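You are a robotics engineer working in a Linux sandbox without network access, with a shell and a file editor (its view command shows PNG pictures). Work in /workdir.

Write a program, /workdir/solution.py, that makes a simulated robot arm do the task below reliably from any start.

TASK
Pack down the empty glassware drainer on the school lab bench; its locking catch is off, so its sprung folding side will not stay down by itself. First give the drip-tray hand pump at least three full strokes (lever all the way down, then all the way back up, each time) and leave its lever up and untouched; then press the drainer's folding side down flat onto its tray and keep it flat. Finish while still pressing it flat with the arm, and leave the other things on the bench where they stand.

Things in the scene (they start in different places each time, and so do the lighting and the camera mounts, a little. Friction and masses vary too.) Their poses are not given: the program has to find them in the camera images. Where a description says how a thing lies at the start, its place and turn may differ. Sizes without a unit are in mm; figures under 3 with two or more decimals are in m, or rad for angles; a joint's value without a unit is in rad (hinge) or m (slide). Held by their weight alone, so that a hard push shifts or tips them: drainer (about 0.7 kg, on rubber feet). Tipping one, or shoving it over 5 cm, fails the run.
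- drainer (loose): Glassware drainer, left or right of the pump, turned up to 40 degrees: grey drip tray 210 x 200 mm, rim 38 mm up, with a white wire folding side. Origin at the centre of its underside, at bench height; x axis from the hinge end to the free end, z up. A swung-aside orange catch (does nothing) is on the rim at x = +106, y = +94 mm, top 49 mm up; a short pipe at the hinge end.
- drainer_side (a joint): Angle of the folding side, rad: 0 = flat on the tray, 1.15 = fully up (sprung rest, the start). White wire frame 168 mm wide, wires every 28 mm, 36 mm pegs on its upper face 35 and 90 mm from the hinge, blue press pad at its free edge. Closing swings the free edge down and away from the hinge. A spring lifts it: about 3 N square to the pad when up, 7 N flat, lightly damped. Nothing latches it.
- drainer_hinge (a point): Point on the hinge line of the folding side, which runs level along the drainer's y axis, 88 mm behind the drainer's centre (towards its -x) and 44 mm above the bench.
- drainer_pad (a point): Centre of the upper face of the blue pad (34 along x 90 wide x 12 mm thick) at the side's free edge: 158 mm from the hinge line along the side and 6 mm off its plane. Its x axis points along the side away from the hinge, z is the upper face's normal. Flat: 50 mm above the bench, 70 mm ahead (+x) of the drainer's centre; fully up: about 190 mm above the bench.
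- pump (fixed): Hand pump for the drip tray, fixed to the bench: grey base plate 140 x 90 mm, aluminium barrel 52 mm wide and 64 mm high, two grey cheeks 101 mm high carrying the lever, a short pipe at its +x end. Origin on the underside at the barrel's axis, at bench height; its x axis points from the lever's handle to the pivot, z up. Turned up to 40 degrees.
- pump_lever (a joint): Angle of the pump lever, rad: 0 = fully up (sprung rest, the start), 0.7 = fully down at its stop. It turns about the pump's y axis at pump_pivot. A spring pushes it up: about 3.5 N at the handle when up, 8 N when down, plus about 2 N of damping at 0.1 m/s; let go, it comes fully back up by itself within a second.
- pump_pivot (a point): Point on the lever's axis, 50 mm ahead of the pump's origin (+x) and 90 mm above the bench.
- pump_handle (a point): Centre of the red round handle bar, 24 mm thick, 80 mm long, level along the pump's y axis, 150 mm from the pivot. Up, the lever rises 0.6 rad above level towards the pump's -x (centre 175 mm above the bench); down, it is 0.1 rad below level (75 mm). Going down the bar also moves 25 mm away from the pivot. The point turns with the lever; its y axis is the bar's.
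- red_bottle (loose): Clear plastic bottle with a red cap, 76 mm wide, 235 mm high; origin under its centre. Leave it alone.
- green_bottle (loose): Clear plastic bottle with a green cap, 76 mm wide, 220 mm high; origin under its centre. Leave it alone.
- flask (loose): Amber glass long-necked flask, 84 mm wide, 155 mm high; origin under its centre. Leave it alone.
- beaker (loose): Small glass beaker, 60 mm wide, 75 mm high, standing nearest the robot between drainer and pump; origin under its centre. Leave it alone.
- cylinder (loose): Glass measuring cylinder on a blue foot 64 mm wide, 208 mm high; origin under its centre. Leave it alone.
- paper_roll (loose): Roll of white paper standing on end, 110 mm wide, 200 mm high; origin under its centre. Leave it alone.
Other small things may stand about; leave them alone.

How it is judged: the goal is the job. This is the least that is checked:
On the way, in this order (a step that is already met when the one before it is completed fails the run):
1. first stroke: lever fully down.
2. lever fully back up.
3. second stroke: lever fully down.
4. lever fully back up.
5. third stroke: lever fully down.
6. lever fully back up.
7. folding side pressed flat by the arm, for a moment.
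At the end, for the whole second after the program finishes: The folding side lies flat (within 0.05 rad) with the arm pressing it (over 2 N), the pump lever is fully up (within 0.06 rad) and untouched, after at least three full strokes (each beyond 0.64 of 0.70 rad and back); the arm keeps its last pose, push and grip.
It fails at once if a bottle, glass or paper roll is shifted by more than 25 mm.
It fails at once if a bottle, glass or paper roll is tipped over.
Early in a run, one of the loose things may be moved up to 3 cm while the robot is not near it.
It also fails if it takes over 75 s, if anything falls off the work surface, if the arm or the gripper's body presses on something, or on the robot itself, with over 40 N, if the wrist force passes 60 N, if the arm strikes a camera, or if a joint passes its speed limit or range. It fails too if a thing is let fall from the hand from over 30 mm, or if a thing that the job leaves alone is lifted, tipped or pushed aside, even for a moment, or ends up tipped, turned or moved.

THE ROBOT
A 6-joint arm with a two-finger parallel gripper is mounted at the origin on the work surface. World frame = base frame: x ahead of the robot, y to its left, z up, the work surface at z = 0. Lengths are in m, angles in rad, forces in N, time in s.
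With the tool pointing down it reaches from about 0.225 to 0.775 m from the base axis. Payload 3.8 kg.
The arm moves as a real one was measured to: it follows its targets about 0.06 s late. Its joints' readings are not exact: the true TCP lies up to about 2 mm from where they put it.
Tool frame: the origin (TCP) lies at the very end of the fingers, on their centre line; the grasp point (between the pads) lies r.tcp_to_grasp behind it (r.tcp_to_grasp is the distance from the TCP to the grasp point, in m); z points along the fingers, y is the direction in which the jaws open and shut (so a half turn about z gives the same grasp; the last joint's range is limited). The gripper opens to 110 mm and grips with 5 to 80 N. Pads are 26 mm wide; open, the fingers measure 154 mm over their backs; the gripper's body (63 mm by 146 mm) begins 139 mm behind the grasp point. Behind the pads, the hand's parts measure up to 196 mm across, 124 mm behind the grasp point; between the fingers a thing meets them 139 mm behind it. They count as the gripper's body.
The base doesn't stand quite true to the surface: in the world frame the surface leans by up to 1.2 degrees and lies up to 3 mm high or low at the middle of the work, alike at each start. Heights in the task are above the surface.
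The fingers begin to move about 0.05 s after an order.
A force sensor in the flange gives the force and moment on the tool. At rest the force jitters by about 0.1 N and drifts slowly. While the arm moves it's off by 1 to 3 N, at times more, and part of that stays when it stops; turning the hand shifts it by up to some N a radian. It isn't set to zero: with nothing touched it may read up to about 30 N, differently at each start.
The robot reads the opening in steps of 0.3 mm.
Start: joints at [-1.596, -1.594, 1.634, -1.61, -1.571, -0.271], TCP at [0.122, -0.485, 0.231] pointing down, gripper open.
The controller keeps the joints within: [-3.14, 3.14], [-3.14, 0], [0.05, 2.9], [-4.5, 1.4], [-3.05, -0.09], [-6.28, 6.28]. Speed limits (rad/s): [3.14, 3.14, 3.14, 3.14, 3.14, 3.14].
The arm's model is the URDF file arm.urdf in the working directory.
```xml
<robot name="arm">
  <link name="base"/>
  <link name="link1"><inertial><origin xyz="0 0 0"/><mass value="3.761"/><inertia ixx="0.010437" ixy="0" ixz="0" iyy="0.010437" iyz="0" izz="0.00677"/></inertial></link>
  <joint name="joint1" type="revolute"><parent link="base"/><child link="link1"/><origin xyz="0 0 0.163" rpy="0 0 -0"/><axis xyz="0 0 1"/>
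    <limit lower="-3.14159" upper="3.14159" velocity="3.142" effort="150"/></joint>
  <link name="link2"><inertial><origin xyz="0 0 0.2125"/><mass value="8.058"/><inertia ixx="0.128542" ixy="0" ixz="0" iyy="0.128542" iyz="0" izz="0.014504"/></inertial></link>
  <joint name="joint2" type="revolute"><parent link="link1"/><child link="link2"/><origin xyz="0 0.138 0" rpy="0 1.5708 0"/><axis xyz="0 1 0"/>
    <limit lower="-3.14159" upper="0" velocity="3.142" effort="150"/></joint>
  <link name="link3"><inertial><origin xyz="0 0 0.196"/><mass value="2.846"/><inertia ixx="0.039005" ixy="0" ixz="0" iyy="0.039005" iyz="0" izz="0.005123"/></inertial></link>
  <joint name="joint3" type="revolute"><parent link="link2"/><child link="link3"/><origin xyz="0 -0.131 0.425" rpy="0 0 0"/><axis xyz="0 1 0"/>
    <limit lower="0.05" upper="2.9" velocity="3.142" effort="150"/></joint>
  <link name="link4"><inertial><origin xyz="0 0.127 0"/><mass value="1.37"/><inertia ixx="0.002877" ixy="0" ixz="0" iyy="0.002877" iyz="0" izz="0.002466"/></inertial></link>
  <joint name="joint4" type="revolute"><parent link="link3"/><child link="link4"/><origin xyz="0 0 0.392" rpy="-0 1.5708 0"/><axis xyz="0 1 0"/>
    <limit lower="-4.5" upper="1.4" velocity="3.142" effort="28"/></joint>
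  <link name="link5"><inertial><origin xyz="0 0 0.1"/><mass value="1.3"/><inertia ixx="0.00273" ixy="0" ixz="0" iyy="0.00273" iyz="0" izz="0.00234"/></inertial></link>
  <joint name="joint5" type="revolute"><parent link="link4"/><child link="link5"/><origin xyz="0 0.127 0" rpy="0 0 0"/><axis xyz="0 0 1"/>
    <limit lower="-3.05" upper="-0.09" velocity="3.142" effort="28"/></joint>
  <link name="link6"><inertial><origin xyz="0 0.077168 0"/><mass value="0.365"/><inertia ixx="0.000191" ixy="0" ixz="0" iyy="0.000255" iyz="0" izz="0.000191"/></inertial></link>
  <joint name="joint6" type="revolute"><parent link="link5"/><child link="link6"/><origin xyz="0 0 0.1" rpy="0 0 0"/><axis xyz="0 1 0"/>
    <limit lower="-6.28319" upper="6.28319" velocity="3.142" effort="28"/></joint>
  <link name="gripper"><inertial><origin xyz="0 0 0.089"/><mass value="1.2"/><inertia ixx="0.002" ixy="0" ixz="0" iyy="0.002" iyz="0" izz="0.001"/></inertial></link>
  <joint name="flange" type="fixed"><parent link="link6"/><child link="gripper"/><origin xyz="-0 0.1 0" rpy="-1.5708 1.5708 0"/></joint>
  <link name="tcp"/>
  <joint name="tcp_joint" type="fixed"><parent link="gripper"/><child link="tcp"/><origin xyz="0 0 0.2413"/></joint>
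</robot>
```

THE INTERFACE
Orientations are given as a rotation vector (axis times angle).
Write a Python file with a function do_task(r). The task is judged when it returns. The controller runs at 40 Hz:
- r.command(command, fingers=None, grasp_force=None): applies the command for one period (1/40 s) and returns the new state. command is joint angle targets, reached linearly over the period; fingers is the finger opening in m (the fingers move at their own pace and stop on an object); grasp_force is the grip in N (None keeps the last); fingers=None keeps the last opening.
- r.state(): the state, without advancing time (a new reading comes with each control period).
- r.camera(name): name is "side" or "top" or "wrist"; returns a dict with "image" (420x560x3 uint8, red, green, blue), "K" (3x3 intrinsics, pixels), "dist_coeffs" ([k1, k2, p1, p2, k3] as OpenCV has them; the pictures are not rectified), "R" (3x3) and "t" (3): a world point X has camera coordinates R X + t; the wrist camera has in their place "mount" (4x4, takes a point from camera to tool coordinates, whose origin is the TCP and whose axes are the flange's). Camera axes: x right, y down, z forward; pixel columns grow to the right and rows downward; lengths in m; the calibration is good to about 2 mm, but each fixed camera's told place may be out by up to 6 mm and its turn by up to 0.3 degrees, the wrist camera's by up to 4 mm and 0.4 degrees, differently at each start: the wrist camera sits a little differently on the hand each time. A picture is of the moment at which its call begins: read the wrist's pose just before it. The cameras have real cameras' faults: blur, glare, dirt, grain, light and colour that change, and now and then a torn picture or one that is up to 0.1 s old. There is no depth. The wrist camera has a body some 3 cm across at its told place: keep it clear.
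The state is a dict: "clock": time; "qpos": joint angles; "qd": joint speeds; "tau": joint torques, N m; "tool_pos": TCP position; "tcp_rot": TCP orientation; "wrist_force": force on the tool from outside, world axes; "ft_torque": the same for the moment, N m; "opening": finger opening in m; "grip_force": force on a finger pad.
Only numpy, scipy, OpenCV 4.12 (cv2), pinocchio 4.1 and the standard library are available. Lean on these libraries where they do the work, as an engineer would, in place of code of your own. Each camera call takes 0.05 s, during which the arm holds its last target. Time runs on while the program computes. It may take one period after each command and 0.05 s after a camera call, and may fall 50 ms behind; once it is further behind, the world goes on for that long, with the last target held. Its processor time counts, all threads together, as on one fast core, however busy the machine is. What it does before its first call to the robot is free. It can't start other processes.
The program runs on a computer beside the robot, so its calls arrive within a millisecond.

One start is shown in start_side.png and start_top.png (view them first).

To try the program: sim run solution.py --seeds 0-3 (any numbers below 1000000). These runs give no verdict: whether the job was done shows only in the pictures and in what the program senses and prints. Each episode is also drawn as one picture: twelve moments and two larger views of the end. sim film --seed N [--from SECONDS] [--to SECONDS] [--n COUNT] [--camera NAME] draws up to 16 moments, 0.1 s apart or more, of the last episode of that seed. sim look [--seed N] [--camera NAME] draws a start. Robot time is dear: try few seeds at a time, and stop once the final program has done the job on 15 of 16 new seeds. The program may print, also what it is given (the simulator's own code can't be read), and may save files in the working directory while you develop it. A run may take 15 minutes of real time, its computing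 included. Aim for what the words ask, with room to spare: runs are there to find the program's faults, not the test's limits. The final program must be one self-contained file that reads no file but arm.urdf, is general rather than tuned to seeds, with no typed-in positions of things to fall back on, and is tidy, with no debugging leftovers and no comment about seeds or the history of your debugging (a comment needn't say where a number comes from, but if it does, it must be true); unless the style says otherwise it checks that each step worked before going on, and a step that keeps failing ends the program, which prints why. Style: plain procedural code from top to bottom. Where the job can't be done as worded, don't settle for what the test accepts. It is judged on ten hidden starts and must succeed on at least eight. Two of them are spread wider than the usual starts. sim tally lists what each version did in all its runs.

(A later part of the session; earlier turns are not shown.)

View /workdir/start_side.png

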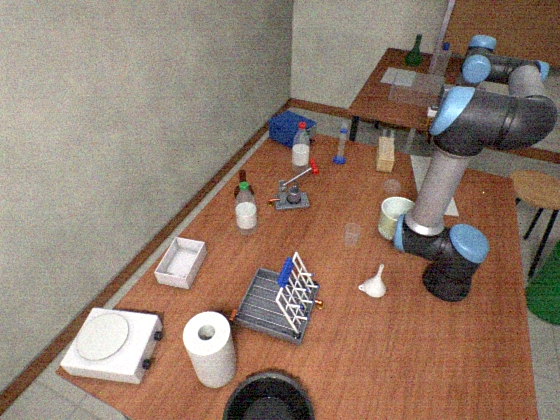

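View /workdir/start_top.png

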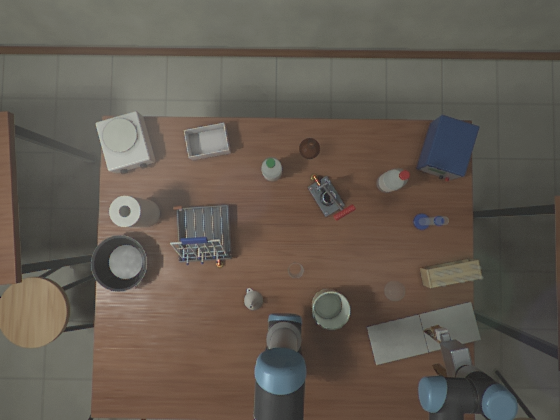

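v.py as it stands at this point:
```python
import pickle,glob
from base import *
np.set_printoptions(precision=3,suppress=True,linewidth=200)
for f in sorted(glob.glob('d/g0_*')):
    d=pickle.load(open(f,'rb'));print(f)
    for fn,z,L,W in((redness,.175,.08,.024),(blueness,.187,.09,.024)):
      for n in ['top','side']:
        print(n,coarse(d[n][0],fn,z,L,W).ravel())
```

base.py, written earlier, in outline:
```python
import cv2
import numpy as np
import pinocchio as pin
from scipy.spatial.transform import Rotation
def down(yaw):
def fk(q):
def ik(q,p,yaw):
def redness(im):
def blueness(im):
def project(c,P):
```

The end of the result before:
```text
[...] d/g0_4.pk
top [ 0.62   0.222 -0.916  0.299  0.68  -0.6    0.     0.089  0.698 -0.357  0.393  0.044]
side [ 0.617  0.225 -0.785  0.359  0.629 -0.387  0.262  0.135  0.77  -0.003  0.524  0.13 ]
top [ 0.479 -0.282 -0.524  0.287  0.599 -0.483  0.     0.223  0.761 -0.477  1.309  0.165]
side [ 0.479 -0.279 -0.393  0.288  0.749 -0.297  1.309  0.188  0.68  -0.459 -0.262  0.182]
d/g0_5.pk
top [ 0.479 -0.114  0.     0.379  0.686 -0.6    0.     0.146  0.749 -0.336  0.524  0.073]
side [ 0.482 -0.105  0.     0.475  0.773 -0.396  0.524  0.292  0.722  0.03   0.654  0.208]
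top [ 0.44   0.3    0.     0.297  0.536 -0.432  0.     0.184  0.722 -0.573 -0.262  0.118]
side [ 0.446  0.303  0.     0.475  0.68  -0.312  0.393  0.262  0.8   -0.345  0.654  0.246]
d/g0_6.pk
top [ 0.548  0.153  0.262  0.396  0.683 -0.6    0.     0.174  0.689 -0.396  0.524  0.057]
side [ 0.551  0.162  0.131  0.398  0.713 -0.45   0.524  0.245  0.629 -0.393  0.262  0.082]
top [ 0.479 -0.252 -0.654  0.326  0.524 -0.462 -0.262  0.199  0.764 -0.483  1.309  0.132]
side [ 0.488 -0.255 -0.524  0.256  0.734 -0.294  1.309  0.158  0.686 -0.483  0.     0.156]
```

```bash
cd /workdir; cat base.py > g1.py; cat >> g1.py <<'E'
import pickle,os
def do_task(r):
    q=r.state()['qpos'].copy()
    cams={n:r.camera(n) for n in('top','side')}
    T=[]
    for fn,z,L,W in((redness,.175,.08,.024),(blueness,.187,.09,.024)):
        a=coarse(cams['top'],fn,z,L,W); b=coarse(cams['side'],fn,z,L,W)
        T.append(max(((u[3]+v[3]-np.hypot(*(u-v)[:2])*5,tuple(u)) for u in a for v in b))[1])
    print(T)
    R=fk(q).rotation; yaw=np.arctan2(R[1,0],R[0,0]); p=fk(q).translation.copy()
    def go(p1,y1,t):
        nonlocal q,p,yaw
        c=lambda p,y:np.array([np.hypot(p[0],p[1]),np.arctan2(p[1],p[0]),p[2],y])
        a,b=c(p,yaw),c(p1,y1)
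        for s in np.linspace(0,1,int(t*40))[1:]:
            k=a+(b-a)*(10*s**3-15*s**4+6*s**5)
            q=ik(q,np.array([k[0]*np.cos(k[1]),k[0]*np.sin(k[1]),k[2]]),k[3]); r.command(q)
        p,yaw=np.array(p1),y1
    go(np.r_[p[:2],.3],yaw,.7)
    out={'T':T,'cams':cams,'v':[]}
    for i,t in enumerate(T):
        for dy in ((np.pi,0) if i==0 else (0,np.pi)):
            go([t[0],t[1],.29],t[2]+dy,2.4)
            for k in range(10): s=r.command(q)
            out['v'].append((i,s,[r.camera('wrist') for k in range(3)],r.camera('top'),r.camera('side')))
    pickle.dump(out,open('d/g1_%d.pk'%len(os.listdir('d')),'wb'))
E
sim run g1.py --seeds 1,5,2,7; cat > v.py <<'E'
import pickle,cv2,numpy as np,glob
rows=[]
for f in sorted(glob.glob('d/g1_*')):
    d=pickle.load(open(f,'rb'))
    rows.append(np.hstack([v[2][0]['image'][...,::-1] for v in d['v']]))
    print(f,[[int(c['image'].mean()) for c in v[2]] for v in d['v']])
cv2.imwrite('m.png',np.vstack(rows))
E
python3 v.py
```

View /workdir/m.png

```text
seed 1: ran (14.59 s, 1.02 s of it while the program computed)
  peaks (forces smoothed over 0.04 s; joint_speed as a share of its limit): {'wrist_N': 2.02, 'joint_speed': 0.79}
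  printed:
    [(np.float64(0.4010000000000002), np.float64(0.32400000000000084), np.float64(0.1308996938995747), np.float64(0.33670487999916077)), (np.float64(0.5540000000000003), np.float64(-0.1649999999999996), np.float64(0.9162978572970231), np.float64(0.20438815653324127))]
seed 5: ran (14.97 s, 1.4 s of it while the program computed)
  peaks (forces smoothed over 0.04 s; joint_speed as a share of its limit): {'wrist_N': 1.77, 'joint_speed': 0.79}
  printed:
    [(np.float64(0.6200000000000003), np.float64(0.22200000000000075), np.float64(-0.9162978572970231), np.float64(0.29854825139045715)), (np.float64(0.47900000000000026), np.float64(-0.2819999999999997), np.float64(-0.5235987755982988), np.float64(0.2873278856277466))]
seed 2: ran (15.06 s, 1.48 s of it while the program computed)
  peaks (forces smoothed over 0.04 s; joint_speed as a share of its limit): {'wrist_N': 1.32, 'joint_speed': 0.79}
  printed:
    [(np.float64(0.5570000000000004), np.float64(-0.08399999999999952), np.float64(-0.2617993877991494), np.float64(0.350303590297699)), (np.float64(0.48200000000000026), np.float64(0.2970000000000008), np.float64(-0.39269908169872414), np.float64(0.26815569400787354))]
seed 7: ran (14.56 s, 0.98 s of it while the program computed)
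  peaks (forces smoothed over 0.04 s; joint_speed as a share of its limit): {'wrist_N': 1.49, 'joint_speed': 0.79}
  printed:
    [(np.float64(0.5480000000000003), np.float64(0.1530000000000007), np.float64(0.2617993877991494), np.float64(0.39582541584968567)), (np.float64(0.47900000000000026), np.float64(-0.25199999999999967), np.float64(-0.6544984694978736), np.float64(0.3262697756290436))]
seed 1 drawn, picture: /workdir/pics/film_11_1.png
seed 2 drawn, picture: /workdir/pics/film_11_2.png
seed 5 drawn, picture: /workdir/pics/film_11_5.png
seed 7 drawn, picture: /workdir/pics/film_11_7.png
4 run
d/g1_10.pk [[99, 100, 106], [103, 103, 103], [107, 107, 104], [103, 108, 108]]
d/g1_7.pk [[11, 10, 9], [8, 8, 8], [10, 10, 10], [9, 9, 8]]
d/g1_8.pk [[11, 10, 11], [10, 10, 10], [11, 11, 11], [9, 9, 11]]
d/g1_9.pk [[58, 61, 60], [66, 63, 62], [68, 63, 63], [65, 65, 61]]
```

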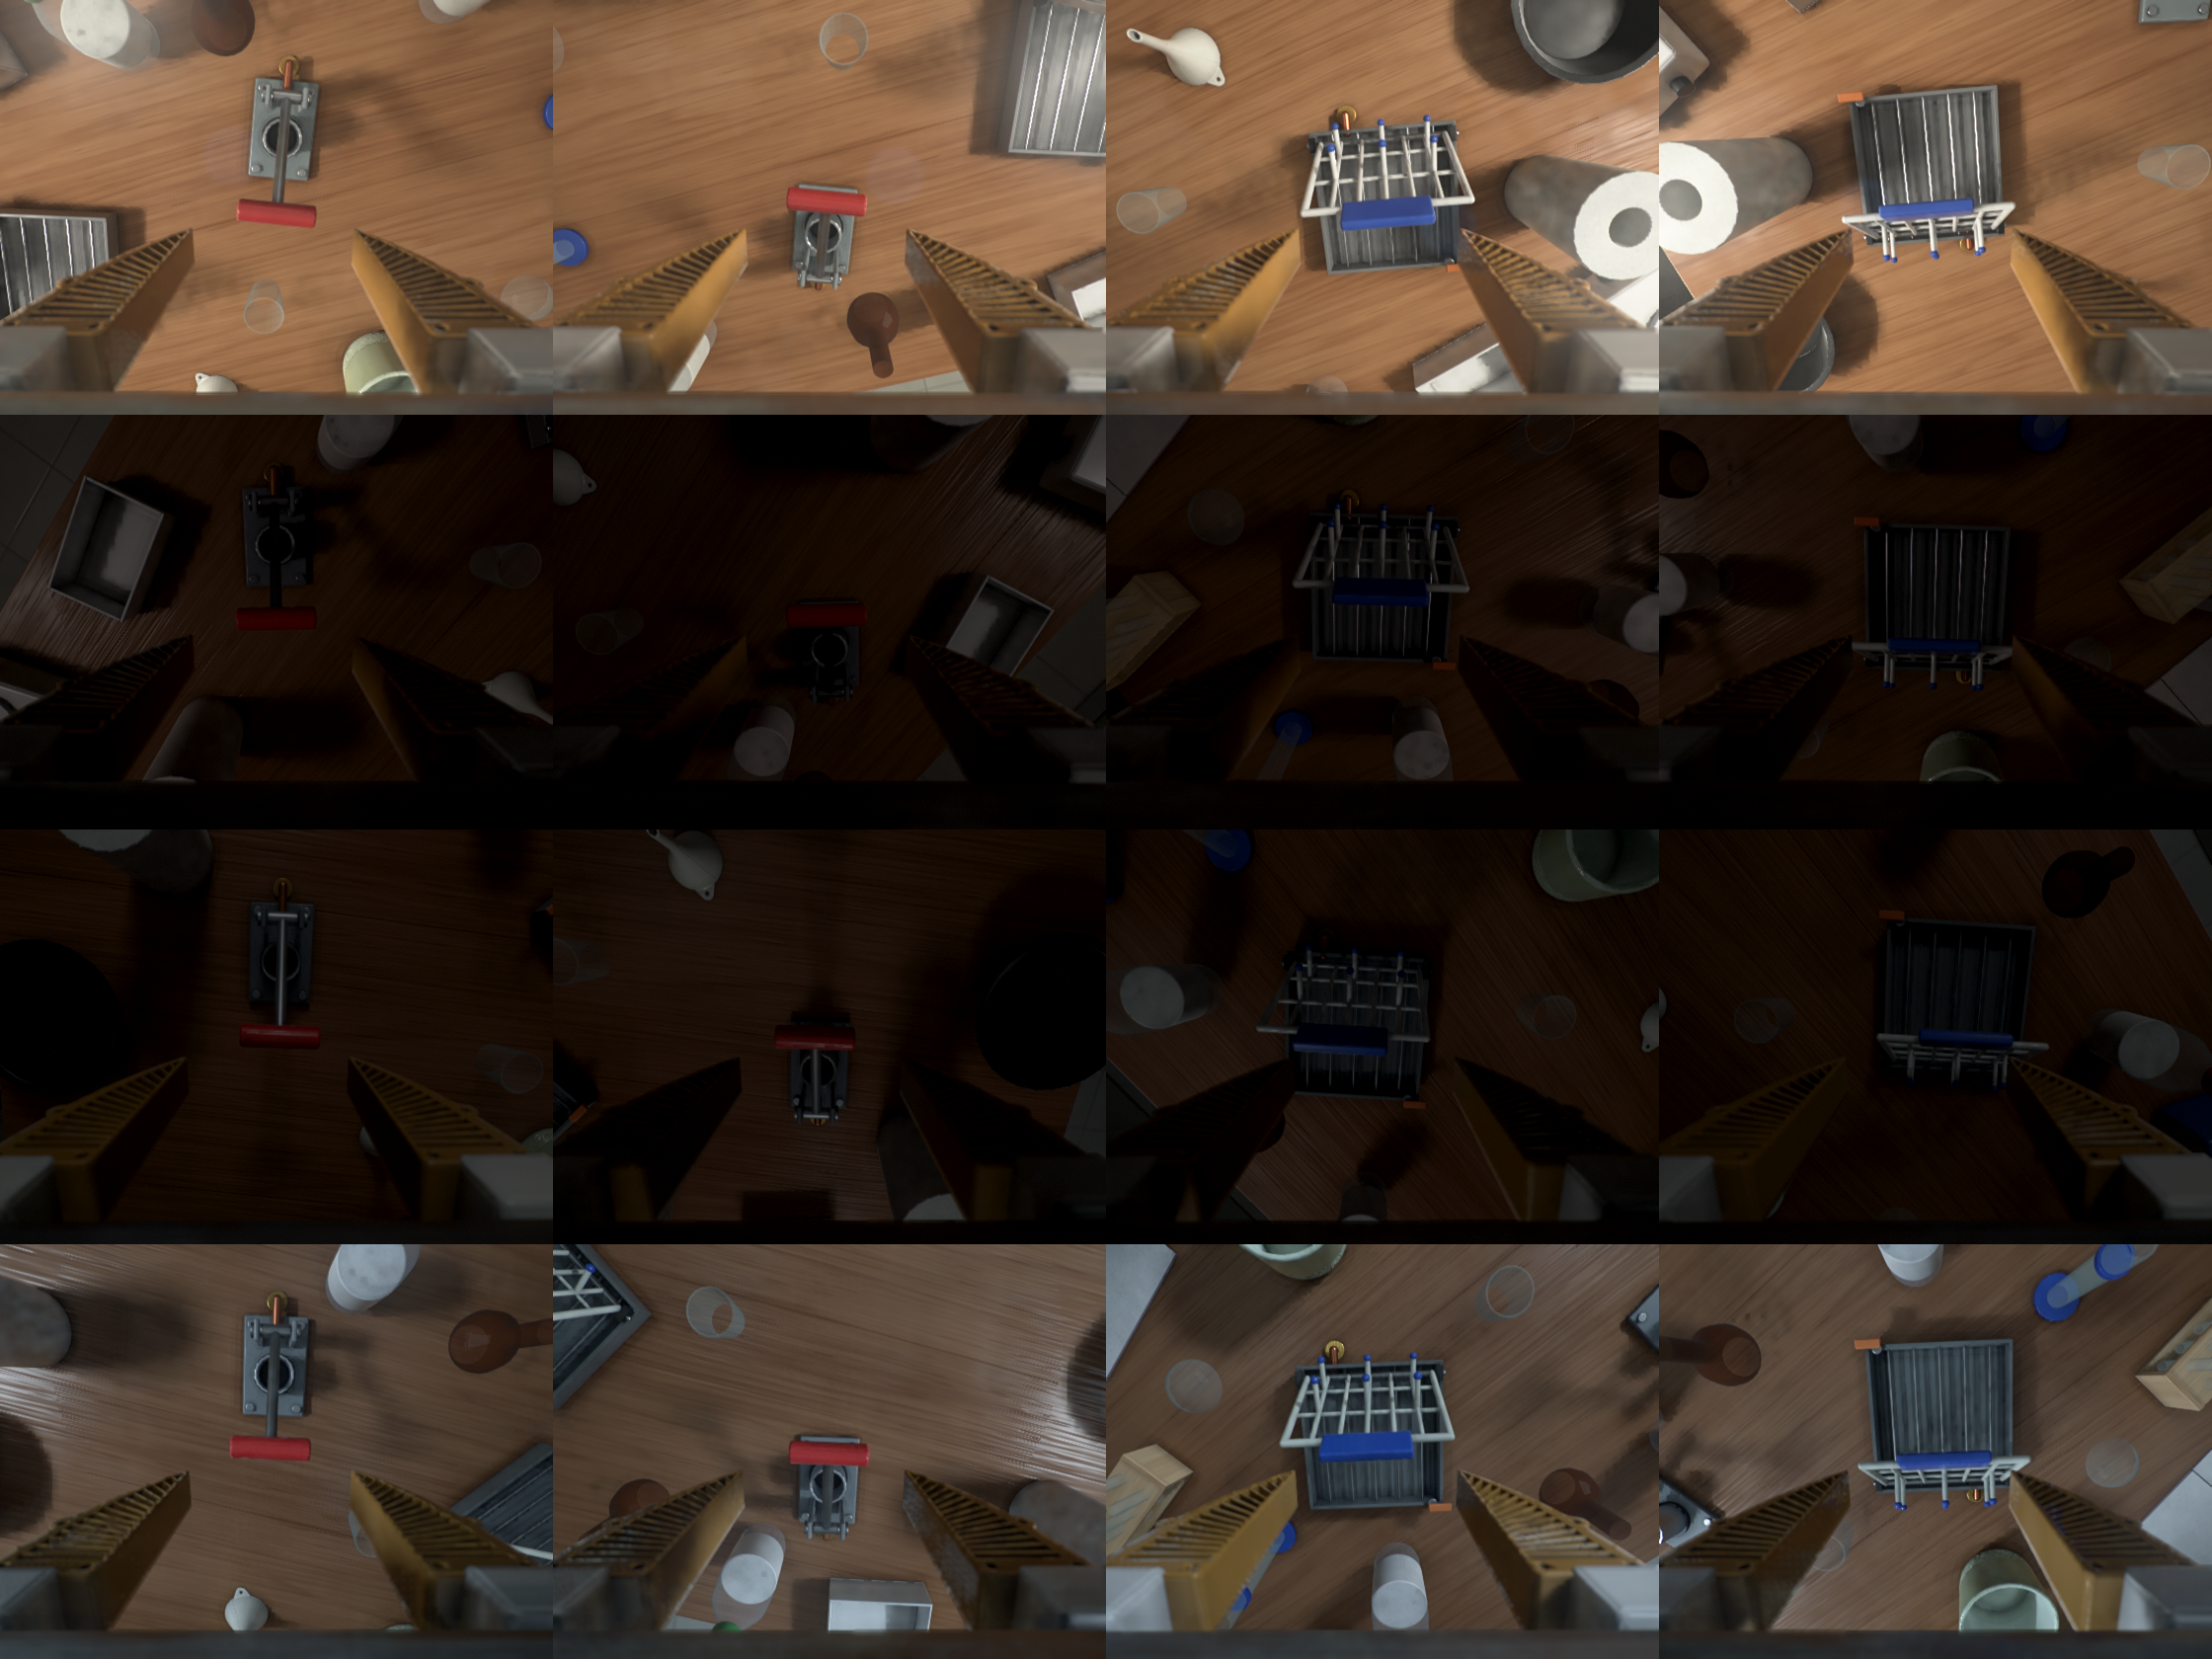

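```bash
cd /workdir; cat > v.py <<'E'
import pickle,glob
from base import *
rows=[]
for f in sorted(glob.glob('d/g1_*')):
    d=pickle.load(open(f,'rb')); row=[]
    for v in d['v']:
        im=np.median([c['image'] for c in v[2]],0).astype(np.float32)
        im=cv2.GaussianBlur(im,(0,0),.8); im*=110/im.mean()
        sc=(redness,blueness)[v[0]](im)
        cr=lambda a:cv2.resize(np.clip(a[160:260,200:360],0,255).astype(np.uint8),None,fx=2.5,fy=2.5)
        row.append(np.vstack([cr(im[...,::-1]),cr(np.dstack([sc*255]*3))]))
    rows.append(np.hstack(row))
cv2.imwrite('m.png',np.vstack(rows))
E
python3 v.py
```

View /workdir/m.png

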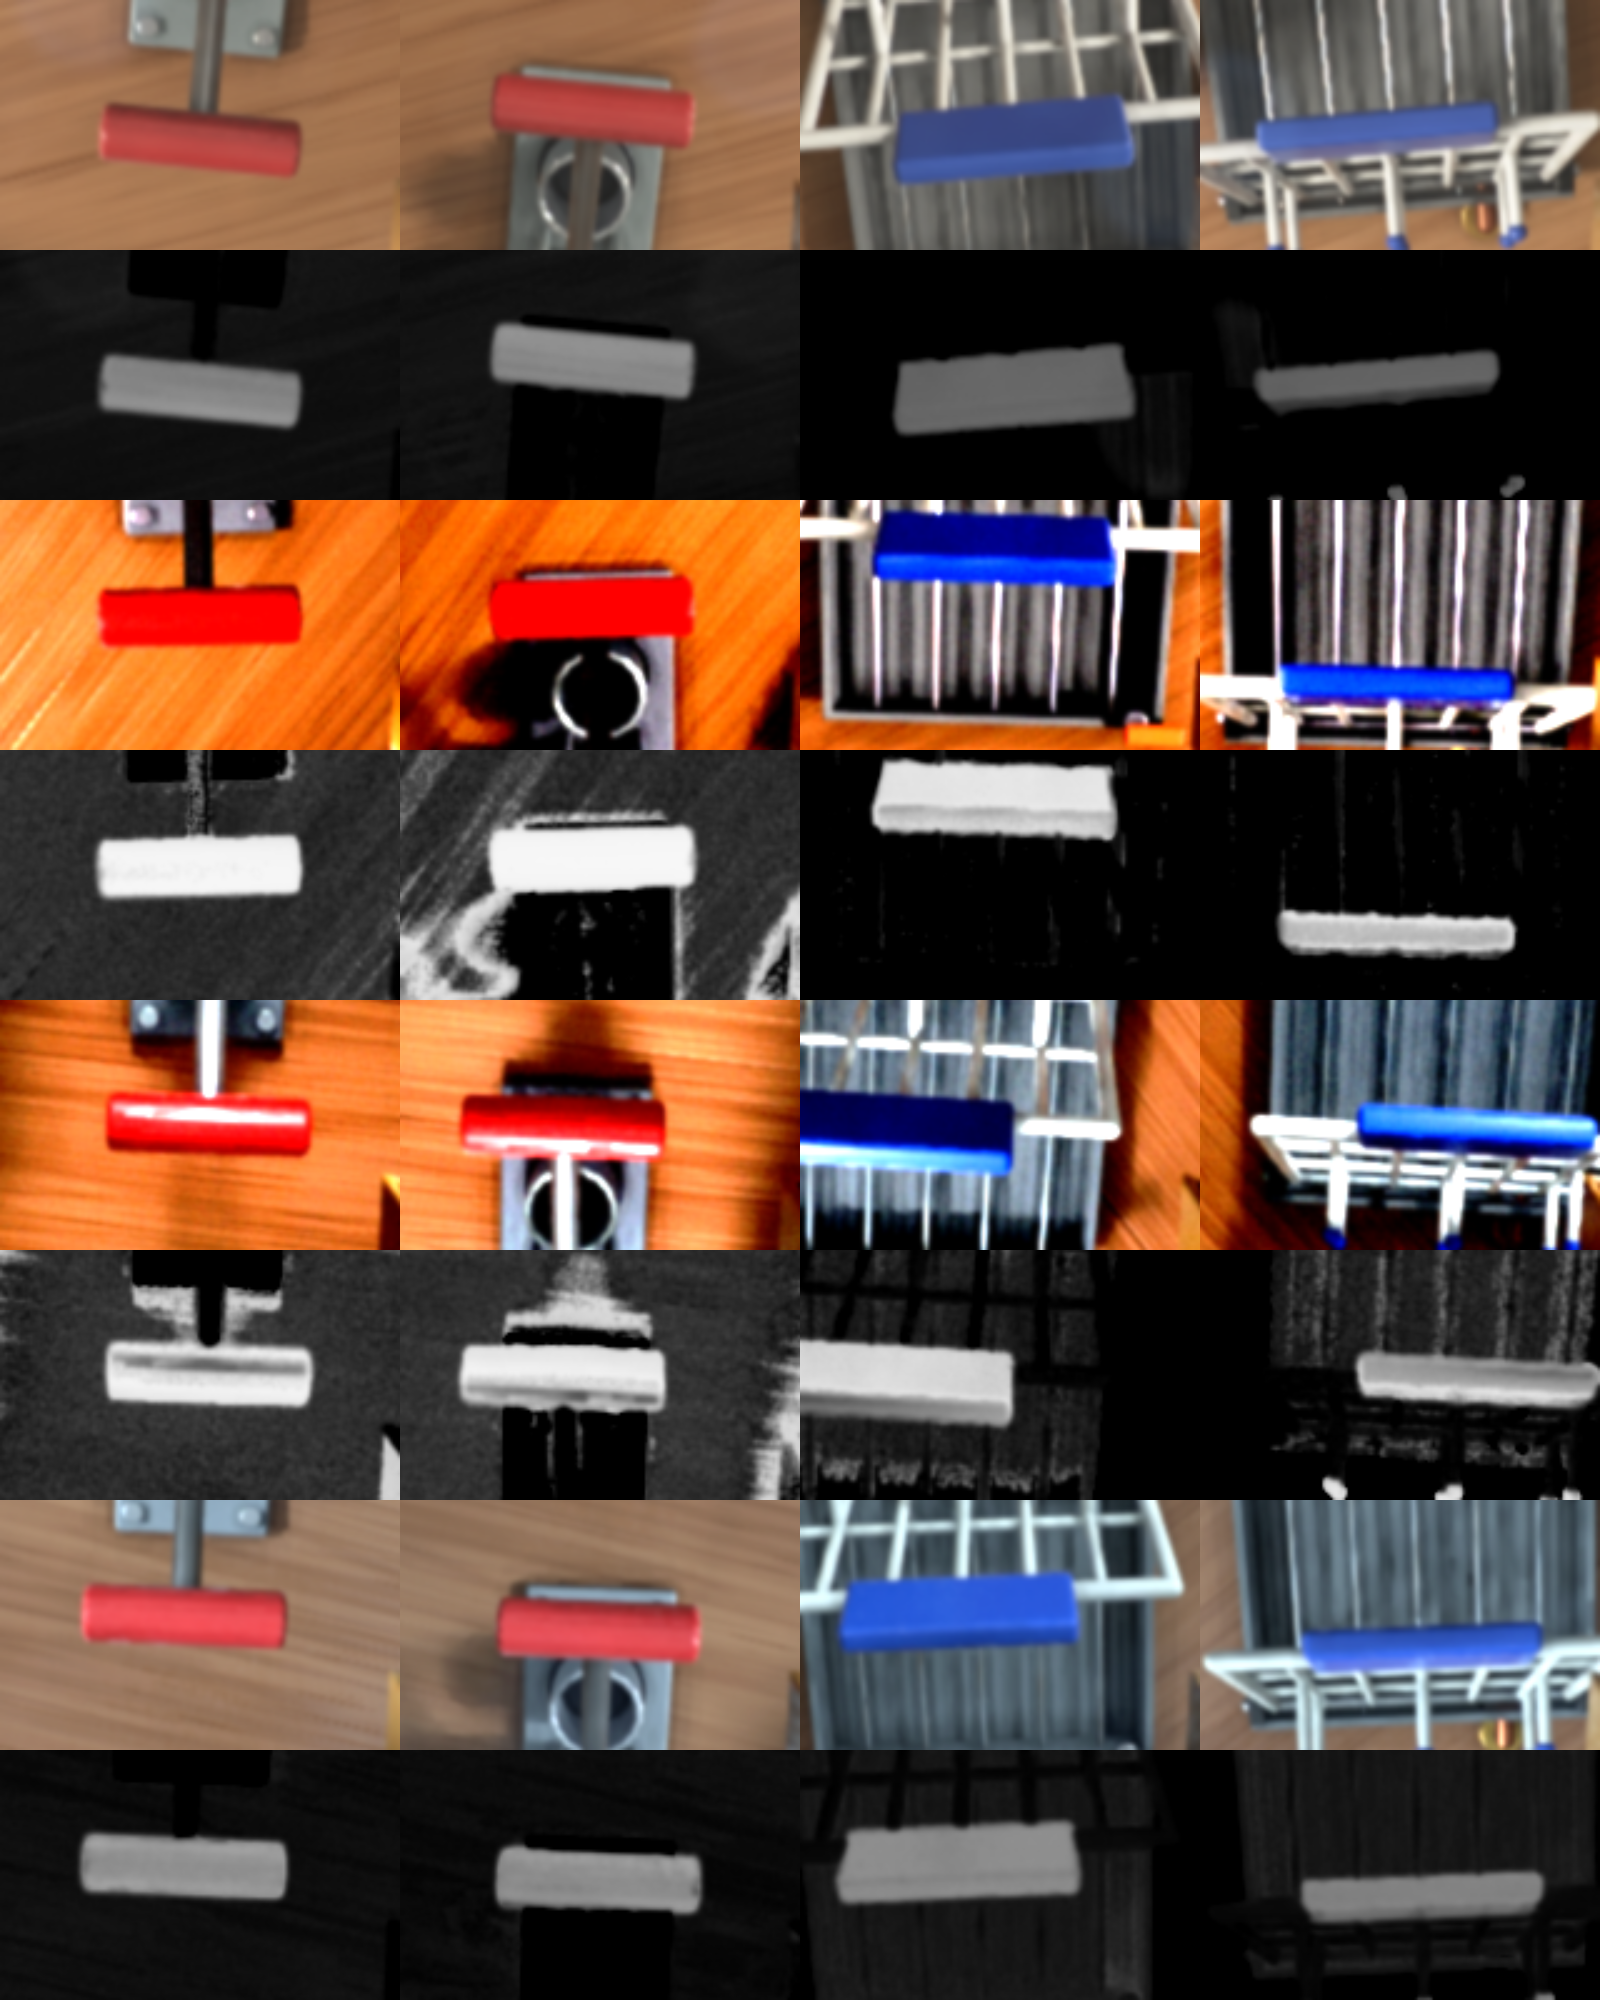

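```bash
cd /workdir; cat > solution.py <<'E'
"""Stroke the drip-tray pump three times, then hold the drainer's folding side flat.

The fixed cameras find the red handle and the blue pad roughly and the wrist camera
measures them. Both are pushed along their arcs with the tips of the shut fingers,
tool pointing down, until the force sensor feels the stop.

A hand pose is [x, y, z, yaw] of the TCP, yaw being the heading of the tool's x axis.
A place is [x, y, yaw] of the raised handle or pad, yaw being the heading of the x axis
of the pump or drainer, which points away from the robot.
"""
import itertools

import cv2
import numpy as np
import pinocchio as pin
from scipy.ndimage import map_coordinates, maximum_filter
from scipy.optimize import minimize

cv2.setNumThreads(1)
MODEL = pin.buildModelFromUrdf("arm.urdf")
DATA = MODEL.createData()
TCP = MODEL.getFrameId("tcp")

DT = 1 / 40
TRIES = 3
STROKES = 3
JOINT_SPEED = 2.4
GRIP_FORCE = 30.0
TRAVEL_Z = 0.29          # fingertips well above the tallest bottle
LOOK_REACH = 0.74        # furthest the TCP goes from the base axis at that height
LOOK_OFFSET = 0.015      # keeps what is looked at clear of the fingers in the picture
TIP_HALF_WIDTH = 0.013

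LEVER_LENGTH, LEVER_RISE, LEVER_TRAVEL, PIVOT_Z = 0.150, 0.6, 0.7, 0.090
BAR_RADIUS, BAR_LENGTH = 0.012, 0.080
SIDE_UP, HINGE_Z, PAD_RADIUS = 1.15, 0.044, 0.158
PAD_SIZE = np.array([0.034, 0.090, 0.012])

HEIGHT_DOUBT = 0.014     # the bench's lean and level, and the arm's own error
ARC_SPEED = 0.07
CREEP_SPEED = 0.008
STOP_FORCE = 15.0        # about twice what either spring gives
SPRING_FORCE = 3.0       # least force that shows a spring is being held down
GUARD_FORCE = 22.0


class Failure(Exception):
    """A step could not be done; the message says why."""


# ---------------------------------------------------------------- motion

def turn(yaw):
    return pin.rpy.rpyToMatrix(0.0, 0.0, float(yaw))


def tcp_frame(q):
    pin.framesForwardKinematics(MODEL, DATA, q)
    return DATA.oMf[TCP].copy()


def solve_ik(q, pose):
    """Joint angles near q that put the tool, pointing down, at the pose."""
    rotation = turn(pose[3]) @ np.diag([1.0, -1.0, -1.0])
    for _ in range(30):
        frame = tcp_frame(q)
        error = np.r_[pose[:3] - frame.translation, pin.log3(rotation @ frame.rotation.T)]
        if np.abs(error).max() < 1e-6:
            if np.all((q > MODEL.lowerPositionLimit) & (q < MODEL.upperPositionLimit)):
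                return q
            break
        jacobian = pin.computeFrameJacobian(MODEL, DATA, q, TCP, pin.LOCAL_WORLD_ALIGNED)
        q = q + np.linalg.lstsq(jacobian, error, rcond=1e-4)[0]
    raise Failure(f"the arm cannot reach {np.round(pose, 3)}")


def send(r, arm, pose):
    """Command a nearby pose, over more than one period if the joints need it."""
    q = solve_ik(arm["q"], pose)
    periods = int(np.abs(q - arm["q"]).max() / (JOINT_SPEED * DT)) + 1
    for target in np.linspace(arm["q"], q, periods + 1)[1:]:
        state = r.command(target, fingers=0.0, grasp_force=GRIP_FORCE)
    arm.update(q=q, pose=pose)
    return state


def hold(r, arm, seconds):
    """Keep still; return the mean wrist force over the second half of the wait."""
    forces = [send(r, arm, arm["pose"])["wrist_force"] for _ in range(round(seconds / DT))]
    return np.mean(forces[len(forces) // 2:], axis=0)


def ease(start, end, seconds):
    """Minimum-jerk samples from start to end, one for each period."""
    t = np.linspace(0, 1, int(max(seconds, 0.4) / DT) + 1)[1:]
    return start + np.multiply.outer(10 * t**3 - 15 * t**4 + 6 * t**5, end - start)


def move(r, arm, goal):
    """Move through free space, swinging round the base."""
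    start, end = (np.array([np.hypot(x, y), np.arctan2(y, x), z, yaw])
                  for x, y, z, yaw in (arm["pose"], goal))
    reach, swing, rise, spin = end - start
    seconds = max(np.hypot(reach, rise) / 0.14, abs(swing) / 0.7, abs(spin - swing) / 1.2)
    for radius, bearing, z, yaw in ease(start, end, seconds):
        send(r, arm, np.array([radius * np.cos(bearing), radius * np.sin(bearing), z, yaw]))


def rise(r, arm):
    x, y, _, yaw = arm["pose"]
    move(r, arm, [x, y, TRAVEL_Z, yaw])


# ---------------------------------------------------------------- vision

def redness(image):
    """High for pure red, low for orange and brown such as the bench."""
    red, green, blue = cv2.split(image)
    return np.clip((red - np.maximum(green, blue) - np.abs(green - blue)) / (red + 15), 0, 1)


def blueness(image):
    red, green, blue = cv2.split(image)
    return np.clip((blue - np.maximum(red, green)) / (blue + 15), 0, 1)


def handle_model():
    """The raised handle: colour, height of its centre, and points about that centre."""
    points = [[BAR_RADIUS * np.cos(a), y, BAR_RADIUS * np.sin(a)]
              for a in np.linspace(0, 2 * np.pi, 16, endpoint=False)
              for y in (-BAR_LENGTH / 2, BAR_LENGTH / 2)]
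    return {"name": "pump handle", "colour": redness, "points": np.array(points),
            "z": PIVOT_Z + LEVER_LENGTH * np.sin(LEVER_RISE)}


def pad_model():
    """The raised pad: colour, height of its centre, and points about that centre."""
    corners = np.array(list(itertools.product((-0.5, 0.5), repeat=3))) * PAD_SIZE
    return {"name": "drainer pad", "colour": blueness,
            "points": corners @ pin.rpy.rpyToMatrix(0.0, -SIDE_UP, 0.0).T,
            "z": HINGE_Z + PAD_RADIUS * np.sin(SIDE_UP)}


def take_view(r, name):
    """A view with the arm at rest; the median of three pictures drops a torn one."""
    tool = tcp_frame(r.state()["qpos"]).homogeneous
    shots = [r.camera(name) for _ in range(3)]
    view = dict(shots[0])
    image = np.median([shot["image"] for shot in shots], axis=0).astype(np.float32)
    view["image"] = cv2.GaussianBlur(image, (0, 0), 0.7)
    if name == "wrist":
        world_to_camera = np.linalg.inv(tool @ view["mount"])
        view.update(R=world_to_camera[:3, :3], t=world_to_camera[:3, 3])
    return view


def project(view, points):
    pixels, _ = cv2.projectPoints(points, cv2.Rodrigues(view["R"])[0], view["t"],
                                  view["K"], view["dist_coeffs"])
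    return pixels.reshape(-1, 2).astype(np.float32)


def match_bar(view, part, xs, ys):
    """How like the part each cell of a level grid at its height looks, and at what yaw."""
    grid = np.stack(np.meshgrid(xs, ys, [part["z"]], indexing="ij"), axis=-1).reshape(-1, 3)
    pixels = project(view, grid).reshape(len(xs), len(ys), 2)
    plan = cv2.remap(part["colour"](view["image"]), pixels, None, cv2.INTER_LINEAR)
    half_width, half_length, _ = part["points"].max(axis=0)
    dx, dy = np.mgrid[-23:24, -23:24] * (xs[1] - xs[0])
    yaws = np.radians(np.arange(-82.5, 90, 7.5))
    scores = []
    for yaw in yaws:
        across = dx * np.cos(yaw) + dy * np.sin(yaw)
        along = dy * np.cos(yaw) - dx * np.sin(yaw)
        gap = np.maximum(np.abs(across) - half_width, np.abs(along) - half_length)
        masks = ((gap < 0) & (along > half_length / 3), (gap < 0) & (along < -half_length / 3),
                 (gap > 0.004) & (gap < 0.016))
        left, right, around = (cv2.filter2D(plan, -1, np.float32(m / m.sum())) for m in masks)
        scores.append(np.minimum(left, right) - around)
    return np.max(scores, axis=0), yaws[np.argmax(scores, axis=0)]


def rough_places(top, side, part):
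    """The likeliest places of the part in the fixed cameras' views, best first."""
    xs, ys = np.arange(0.2, 0.9, 0.003), np.arange(-0.6, 0.6, 0.003)
    score, yaws = match_bar(top, part, xs, ys)
    score += maximum_filter(match_bar(side, part, xs, ys)[0], size=11)
    places = []
    for _ in range(TRIES):
        i, j = np.unravel_index(score.argmax(), score.shape)
        places.append(np.array([xs[i], ys[j], yaws[i, j]]))
        score[np.hypot(xs[:, None] - xs[i], ys - ys[j]) < 0.06] = -np.inf
    return places


def outline_contrast(view, colour, part, place):
    """Colour just inside less colour just outside, all round the part's outline."""
    points = part["points"] @ turn(place[2]).T + [place[0], place[1], part["z"]]
    hull = cv2.convexHull(project(view, points))[:, 0]
    loop = np.vstack([hull, hull[:1]])
    edges = np.diff(loop, axis=0)
    lengths = np.linalg.norm(edges, axis=1)
    distance = np.r_[0, np.cumsum(lengths)]
    samples = (np.arange(160) + 0.5) / 160 * distance[-1]
    edge = np.searchsorted(distance, samples) - 1
    tangent = edges[edge] / lengths[edge, None]
    outline = loop[edge] + tangent * (samples - distance[edge])[:, None]
    outward = tangent[:, ::-1] * [1, -1]
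    bands = outline + np.multiply.outer([-4.5, -3, -1.5, 1.5, 3, 4.5], outward)
    values = map_coordinates(colour, [bands[..., 1], bands[..., 0]], order=1)
    return values[:3].mean(axis=0) - values[3:].mean(axis=0)


def fit_place(view, part, guess):
    """Fit the part's outline in a wrist view near the guess; None if it is not there."""
    xs, ys = (centre + np.arange(-0.12, 0.12, 0.003) for centre in guess[:2])
    score, yaws = match_bar(view, part, xs, ys)
    i, j = np.unravel_index(score.argmax(), score.shape)
    start = np.array([xs[i], ys[j], yaws[i, j]])
    colour = part["colour"](view["image"])
    simplex = np.vstack([start, start + np.diag([0.003, 0.003, 0.06])])
    place = minimize(lambda p: -outline_contrast(view, colour, part, p).mean(), start,
                     method="Nelder-Mead",
                     options={"initial_simplex": simplex, "xatol": 2e-4, "maxfev": 200}).x
    contrast = outline_contrast(view, colour, part, place)
    typical = np.median(contrast)
    return place if typical > 0.06 and np.mean(contrast > typical / 3) > 0.8 else None


def look(r, arm, part, place, half_turns=0):
    """Measure the part from above, with the camera behind it or, half turned, ahead."""
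    yaw = place[2] + half_turns * np.pi
    xy = place[:2] + LOOK_OFFSET * turn(yaw)[:2, 0]
    xy *= min(1.0, LOOK_REACH / np.linalg.norm(xy))
    move(r, arm, [*xy, TRAVEL_Z, yaw])
    for _ in range(TRIES):
        hold(r, arm, 0.25)
        found = fit_place(take_view(r, "wrist"), part, place)
        if found is not None:
            return found
    return None


def locate(r, arm, part, guesses):
    """The part's place: the mean of two opposite looks, in which mount errors cancel."""
    for guess in guesses:
        ahead = look(r, arm, part, guess, half_turns=1)
        behind = None if ahead is None else look(r, arm, part, ahead)
        if behind is not None and np.all(np.abs(ahead - behind) < [0.025, 0.025, 0.1]):
            print(f"{part['name']} at {np.round((ahead + behind) / 2, 4)}")
            return (ahead + behind) / 2
    raise Failure(f"the wrist camera cannot find the {part['name']}")


# ---------------------------------------------------------------- pushing

def pose_at(place, forward, z):
    xy = place[:2] + forward * turn(place[2])[:2, 0]
    return np.array([*xy, z, place[2]])


def lever_pose(place, left):
    """Hand pose with the fingertips across the top of the handle, `left` m from its stop."""
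    slope = LEVER_RISE - LEVER_TRAVEL + left / LEVER_LENGTH
    return pose_at(place, LEVER_LENGTH * (np.cos(LEVER_RISE) - np.cos(slope)),
                   PIVOT_Z + LEVER_LENGTH * np.sin(slope) + BAR_RADIUS)


def side_pose(place, left):
    """Hand pose with the fingertips' front corner on the pad, `left` m from flat."""
    angle, face = left / PAD_RADIUS, PAD_SIZE[2] / 2
    forward = PAD_RADIUS * (np.cos(angle) - np.cos(SIDE_UP)) - face * np.sin(angle)
    return pose_at(place, forward - TIP_HALF_WIDTH,
                   HINGE_Z + PAD_RADIUS * np.sin(angle) + face * np.cos(angle))


def push_to_stop(r, arm, arc, place, top):
    """Push a sprung part down its arc, from `top` m above the stop until the stop is felt.

    Returns the way left on the arc, the unloaded force reading, and what went wrong, if anything.
    """
    move(r, arm, arc(place, top))
    zero = hold(r, arm, 0.4)
    for left in ease(top, HEIGHT_DOUBT, (top - HEIGHT_DOUBT) / ARC_SPEED):
        state = send(r, arm, arc(place, left))
        if np.linalg.norm(state["wrist_force"] - zero) > GUARD_FORCE:
            return left, zero, "something blocks the way down"
    spring = (hold(r, arm, 0.2) - zero)[2]
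    if spring < SPRING_FORCE:
        return left, zero, "the fingers do not feel the spring"
    stop_force = max(STOP_FORCE, spring + 5)
    while left > -HEIGHT_DOUBT:
        left -= CREEP_SPEED * DT
        force = send(r, arm, arc(place, left))["wrist_force"] - zero
        if np.linalg.norm(force) > GUARD_FORCE + 10 and force[2] < stop_force:
            return left, zero, "something pushes the fingers sideways"
        if force[2] > stop_force:
            print(f"stop felt at z = {arm['pose'][2]:.4f}; spring {spring:.1f} N")
            return left, zero, None
    return left, zero, "no stop was felt"


def let_up(r, arm, arc, place, left, top):
    """Follow the arc back up, so that the part does not spring free, and lift clear."""
    for way in ease(left, top, (top - left) / ARC_SPEED):
        send(r, arm, arc(place, way))
    rise(r, arm)


def pump(r, arm, handle, guesses):
    """Give full strokes, each felt at the stop and then seen back at the top."""
    top = LEVER_LENGTH * LEVER_TRAVEL + 0.025
    place = locate(r, arm, handle, guesses)
    at_rest = look(r, arm, handle, place)
    if at_rest is None:
        raise Failure("lost sight of the pump handle")
    done = faults = 0
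    while done < STROKES:
        left, _, fault = push_to_stop(r, arm, lever_pose, place, top)
        hold(r, arm, 0.15)
        let_up(r, arm, lever_pose, place, left, top)
        for _ in range(TRIES):
            seen = look(r, arm, handle, place)
            if seen is not None and np.linalg.norm((seen - at_rest)[:2]) < 0.003:
                break
        else:
            raise Failure("the pump lever is not seen to come fully back up")
        if fault is None:
            done += 1
            print(f"stroke {done} done, lever back up")
            continue
        faults += 1
        if faults == TRIES:
            raise Failure(f"pump stroke: {fault}")
        print(f"stroke not counted: {fault}")
        place = locate(r, arm, handle, [place])
        at_rest = look(r, arm, handle, place)


def fold(r, arm, pad, guesses):
    """Press the folding side flat and stay on it."""
    top = PAD_RADIUS * SIDE_UP + 0.025
    for _ in range(TRIES):
        place = locate(r, arm, pad, guesses)
        left, zero, fault = push_to_stop(r, arm, side_pose, place, top)
        if fault is None:
            force = (hold(r, arm, 1.0) - zero)[2]
            if force > STOP_FORCE - 4:
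                print(f"side held flat with {force:.1f} N")
                return
            fault = "the push does not last"
        print(f"side not flat: {fault}")
        let_up(r, arm, side_pose, place, left, top)
        guesses = [place]
    raise Failure(f"folding the side: {fault}")


def do_task(r):
    q = np.array(r.state()["qpos"])
    frame = tcp_frame(q)
    yaw = np.arctan2(frame.rotation[1, 0], frame.rotation[0, 0])
    arm = {"q": q, "pose": np.r_[frame.translation, yaw]}
    handle, pad = handle_model(), pad_model()
    top, side = take_view(r, "top"), take_view(r, "side")
    handle_guesses, pad_guesses = rough_places(top, side, handle), rough_places(top, side, pad)
    try:
        rise(r, arm)
        pump(r, arm, handle, handle_guesses)
        fold(r, arm, pad, pad_guesses)
    except Failure as failure:
        print(f"Giving up: {failure}")
E
cat > v.py <<'E'
import pickle,glob,time
from solution import *
np.set_printoptions(precision=4,suppress=True,linewidth=200)
class Fake:
    def __init__(s,st,sh): s.st,s.sh,s.i=st,sh,0
    def state(s): return s.st
    def camera(s,n): s.i+=1; return s.sh[s.i%len(s.sh)]
P=handle_model(),pad_model()
for f in sorted(glob.glob('d/g0_*')):
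    d=pickle.load(open(f,'rb'))
    t,s=(take_view(Fake(d['s'],d[n]),n) for n in('top','side'))
    print(f,[rough_places(t,s,p)[0] for p in P])
for f in sorted(glob.glob('d/g1_*')):
    d=pickle.load(open(f,'rb'));print(f)
    for v in d['v']:
        view=take_view(Fake(v[1],v[2]),'wrist'); p=P[v[0]];t=time.time()
        pl=fit_place(view,p,np.array(d['T'][v[0]][:3])); t=time.time()-t
        if pl is None: print(None);continue
        c=outline_contrast(view,p['colour'](view['image']),p,pl)
        print(pl,np.array(d['T'][v[0]][:3]),np.median(c),np.mean(c>np.median(c)/3),round(t,2), 'other:',fit_place(view,P[1-v[0]],pl),fit_place(view,p,pl+[0.2,0,0]),fit_place(view,p,pl+[0.,-.2,0]))
E
python3 v.py
```

```text
d/g0_0.pk [array([0.401 , 0.324 , 0.1309]), array([ 0.554 , -0.165 ,  0.7854])]
d/g0_1.pk [array([ 0.524 ,  0.165 , -0.5236]), array([ 0.569 , -0.309 ,  0.1309])]
d/g0_2.pk [array([ 0.521 , -0.27  , -0.2618]), array([ 0.485 ,  0.171 , -0.3927])]
d/g0_3.pk [array([ 0.557 , -0.084 , -0.3927]), array([ 0.482 ,  0.294 , -0.3927])]
d/g0_4.pk [array([ 0.62  ,  0.222 , -0.9163]), array([ 0.479 , -0.282 , -0.5236])]
d/g0_5.pk [array([ 0.479, -0.114,  0.   ]), array([ 0.44  ,  0.303 , -0.1309])]
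d/g0_6.pk [array([0.548 , 0.153 , 0.2618]), array([ 0.479 , -0.252 , -0.6545])]
d/g1_10.pk
[ 0.5495 -0.0835 -0.3611] [ 0.557  -0.084  -0.2618] 0.39762372 1.0 0.07 other: None None None
[ 0.5521 -0.0841 -0.3632] [ 0.557  -0.084  -0.2618] 0.46577096 0.99375 0.06 other: None None None
[ 0.4874  0.3018 -0.3106] [ 0.482   0.297  -0.3927] 0.3348235 1.0 0.06 other: None None None
[ 0.4837  0.3031 -0.3091] [ 0.482   0.297  -0.3927] 0.2720917 0.99375 0.06 other: None None None
d/g1_7.pk
[ 0.6205  0.2192 -0.8928] [ 0.62    0.222  -0.9163] 0.5163715 1.0 0.06 other: None None None
[ 0.6156  0.2257 -0.8884] [ 0.62    0.222  -0.9163] 0.48338827 0.99375 0.06 other: None None None
[ 0.4508 -0.2659 -0.5558] [ 0.479  -0.282  -0.5236] 0.4010204 0.99375 0.06 other: None None None
[ 0.4598 -0.2713 -0.5488] [ 0.479  -0.282  -0.5236] 0.42349085 0.9875 0.06 other: None None None
d/g1_8.pk
[0.4016 0.319  0.0935] [0.401  0.324  0.1309] 0.44343174 1.0 0.07 other: None None None
[0.4047 0.3115 0.0915] [0.401  0.324  0.1309] 0.4209233 1.0 0.07 other: None [0.6103 0.2951 0.187 ] None
[ 0.5841 -0.1881  0.8591] [ 0.554  -0.165   0.9163] 0.2739395 0.975 0.07 other: [ 0.491  -0.2418  0.8475] None None
[ 0.5777 -0.1832  0.8695] [ 0.554  -0.165   0.9163] 0.3111822 0.9875 0.06 other: None None None
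d/g1_9.pk
[0.5493 0.1583 0.2167] [0.548  0.153  0.2618] 0.49148613 1.0 0.06 other: [ 0.6234  0.1913 -1.3603] None None
[0.5506 0.1546 0.2162] [0.548  0.153  0.2618] 0.4935171 1.0 0.06 other: None None None
[ 0.4644 -0.2581 -0.61  ] [ 0.479  -0.252  -0.6545] 0.3821467 0.99375 0.06 other: None None None
[ 0.4675 -0.2559 -0.6133] [ 0.479  -0.252  -0.6545] 0.35901445 1.0 0.06 other: None None None
```

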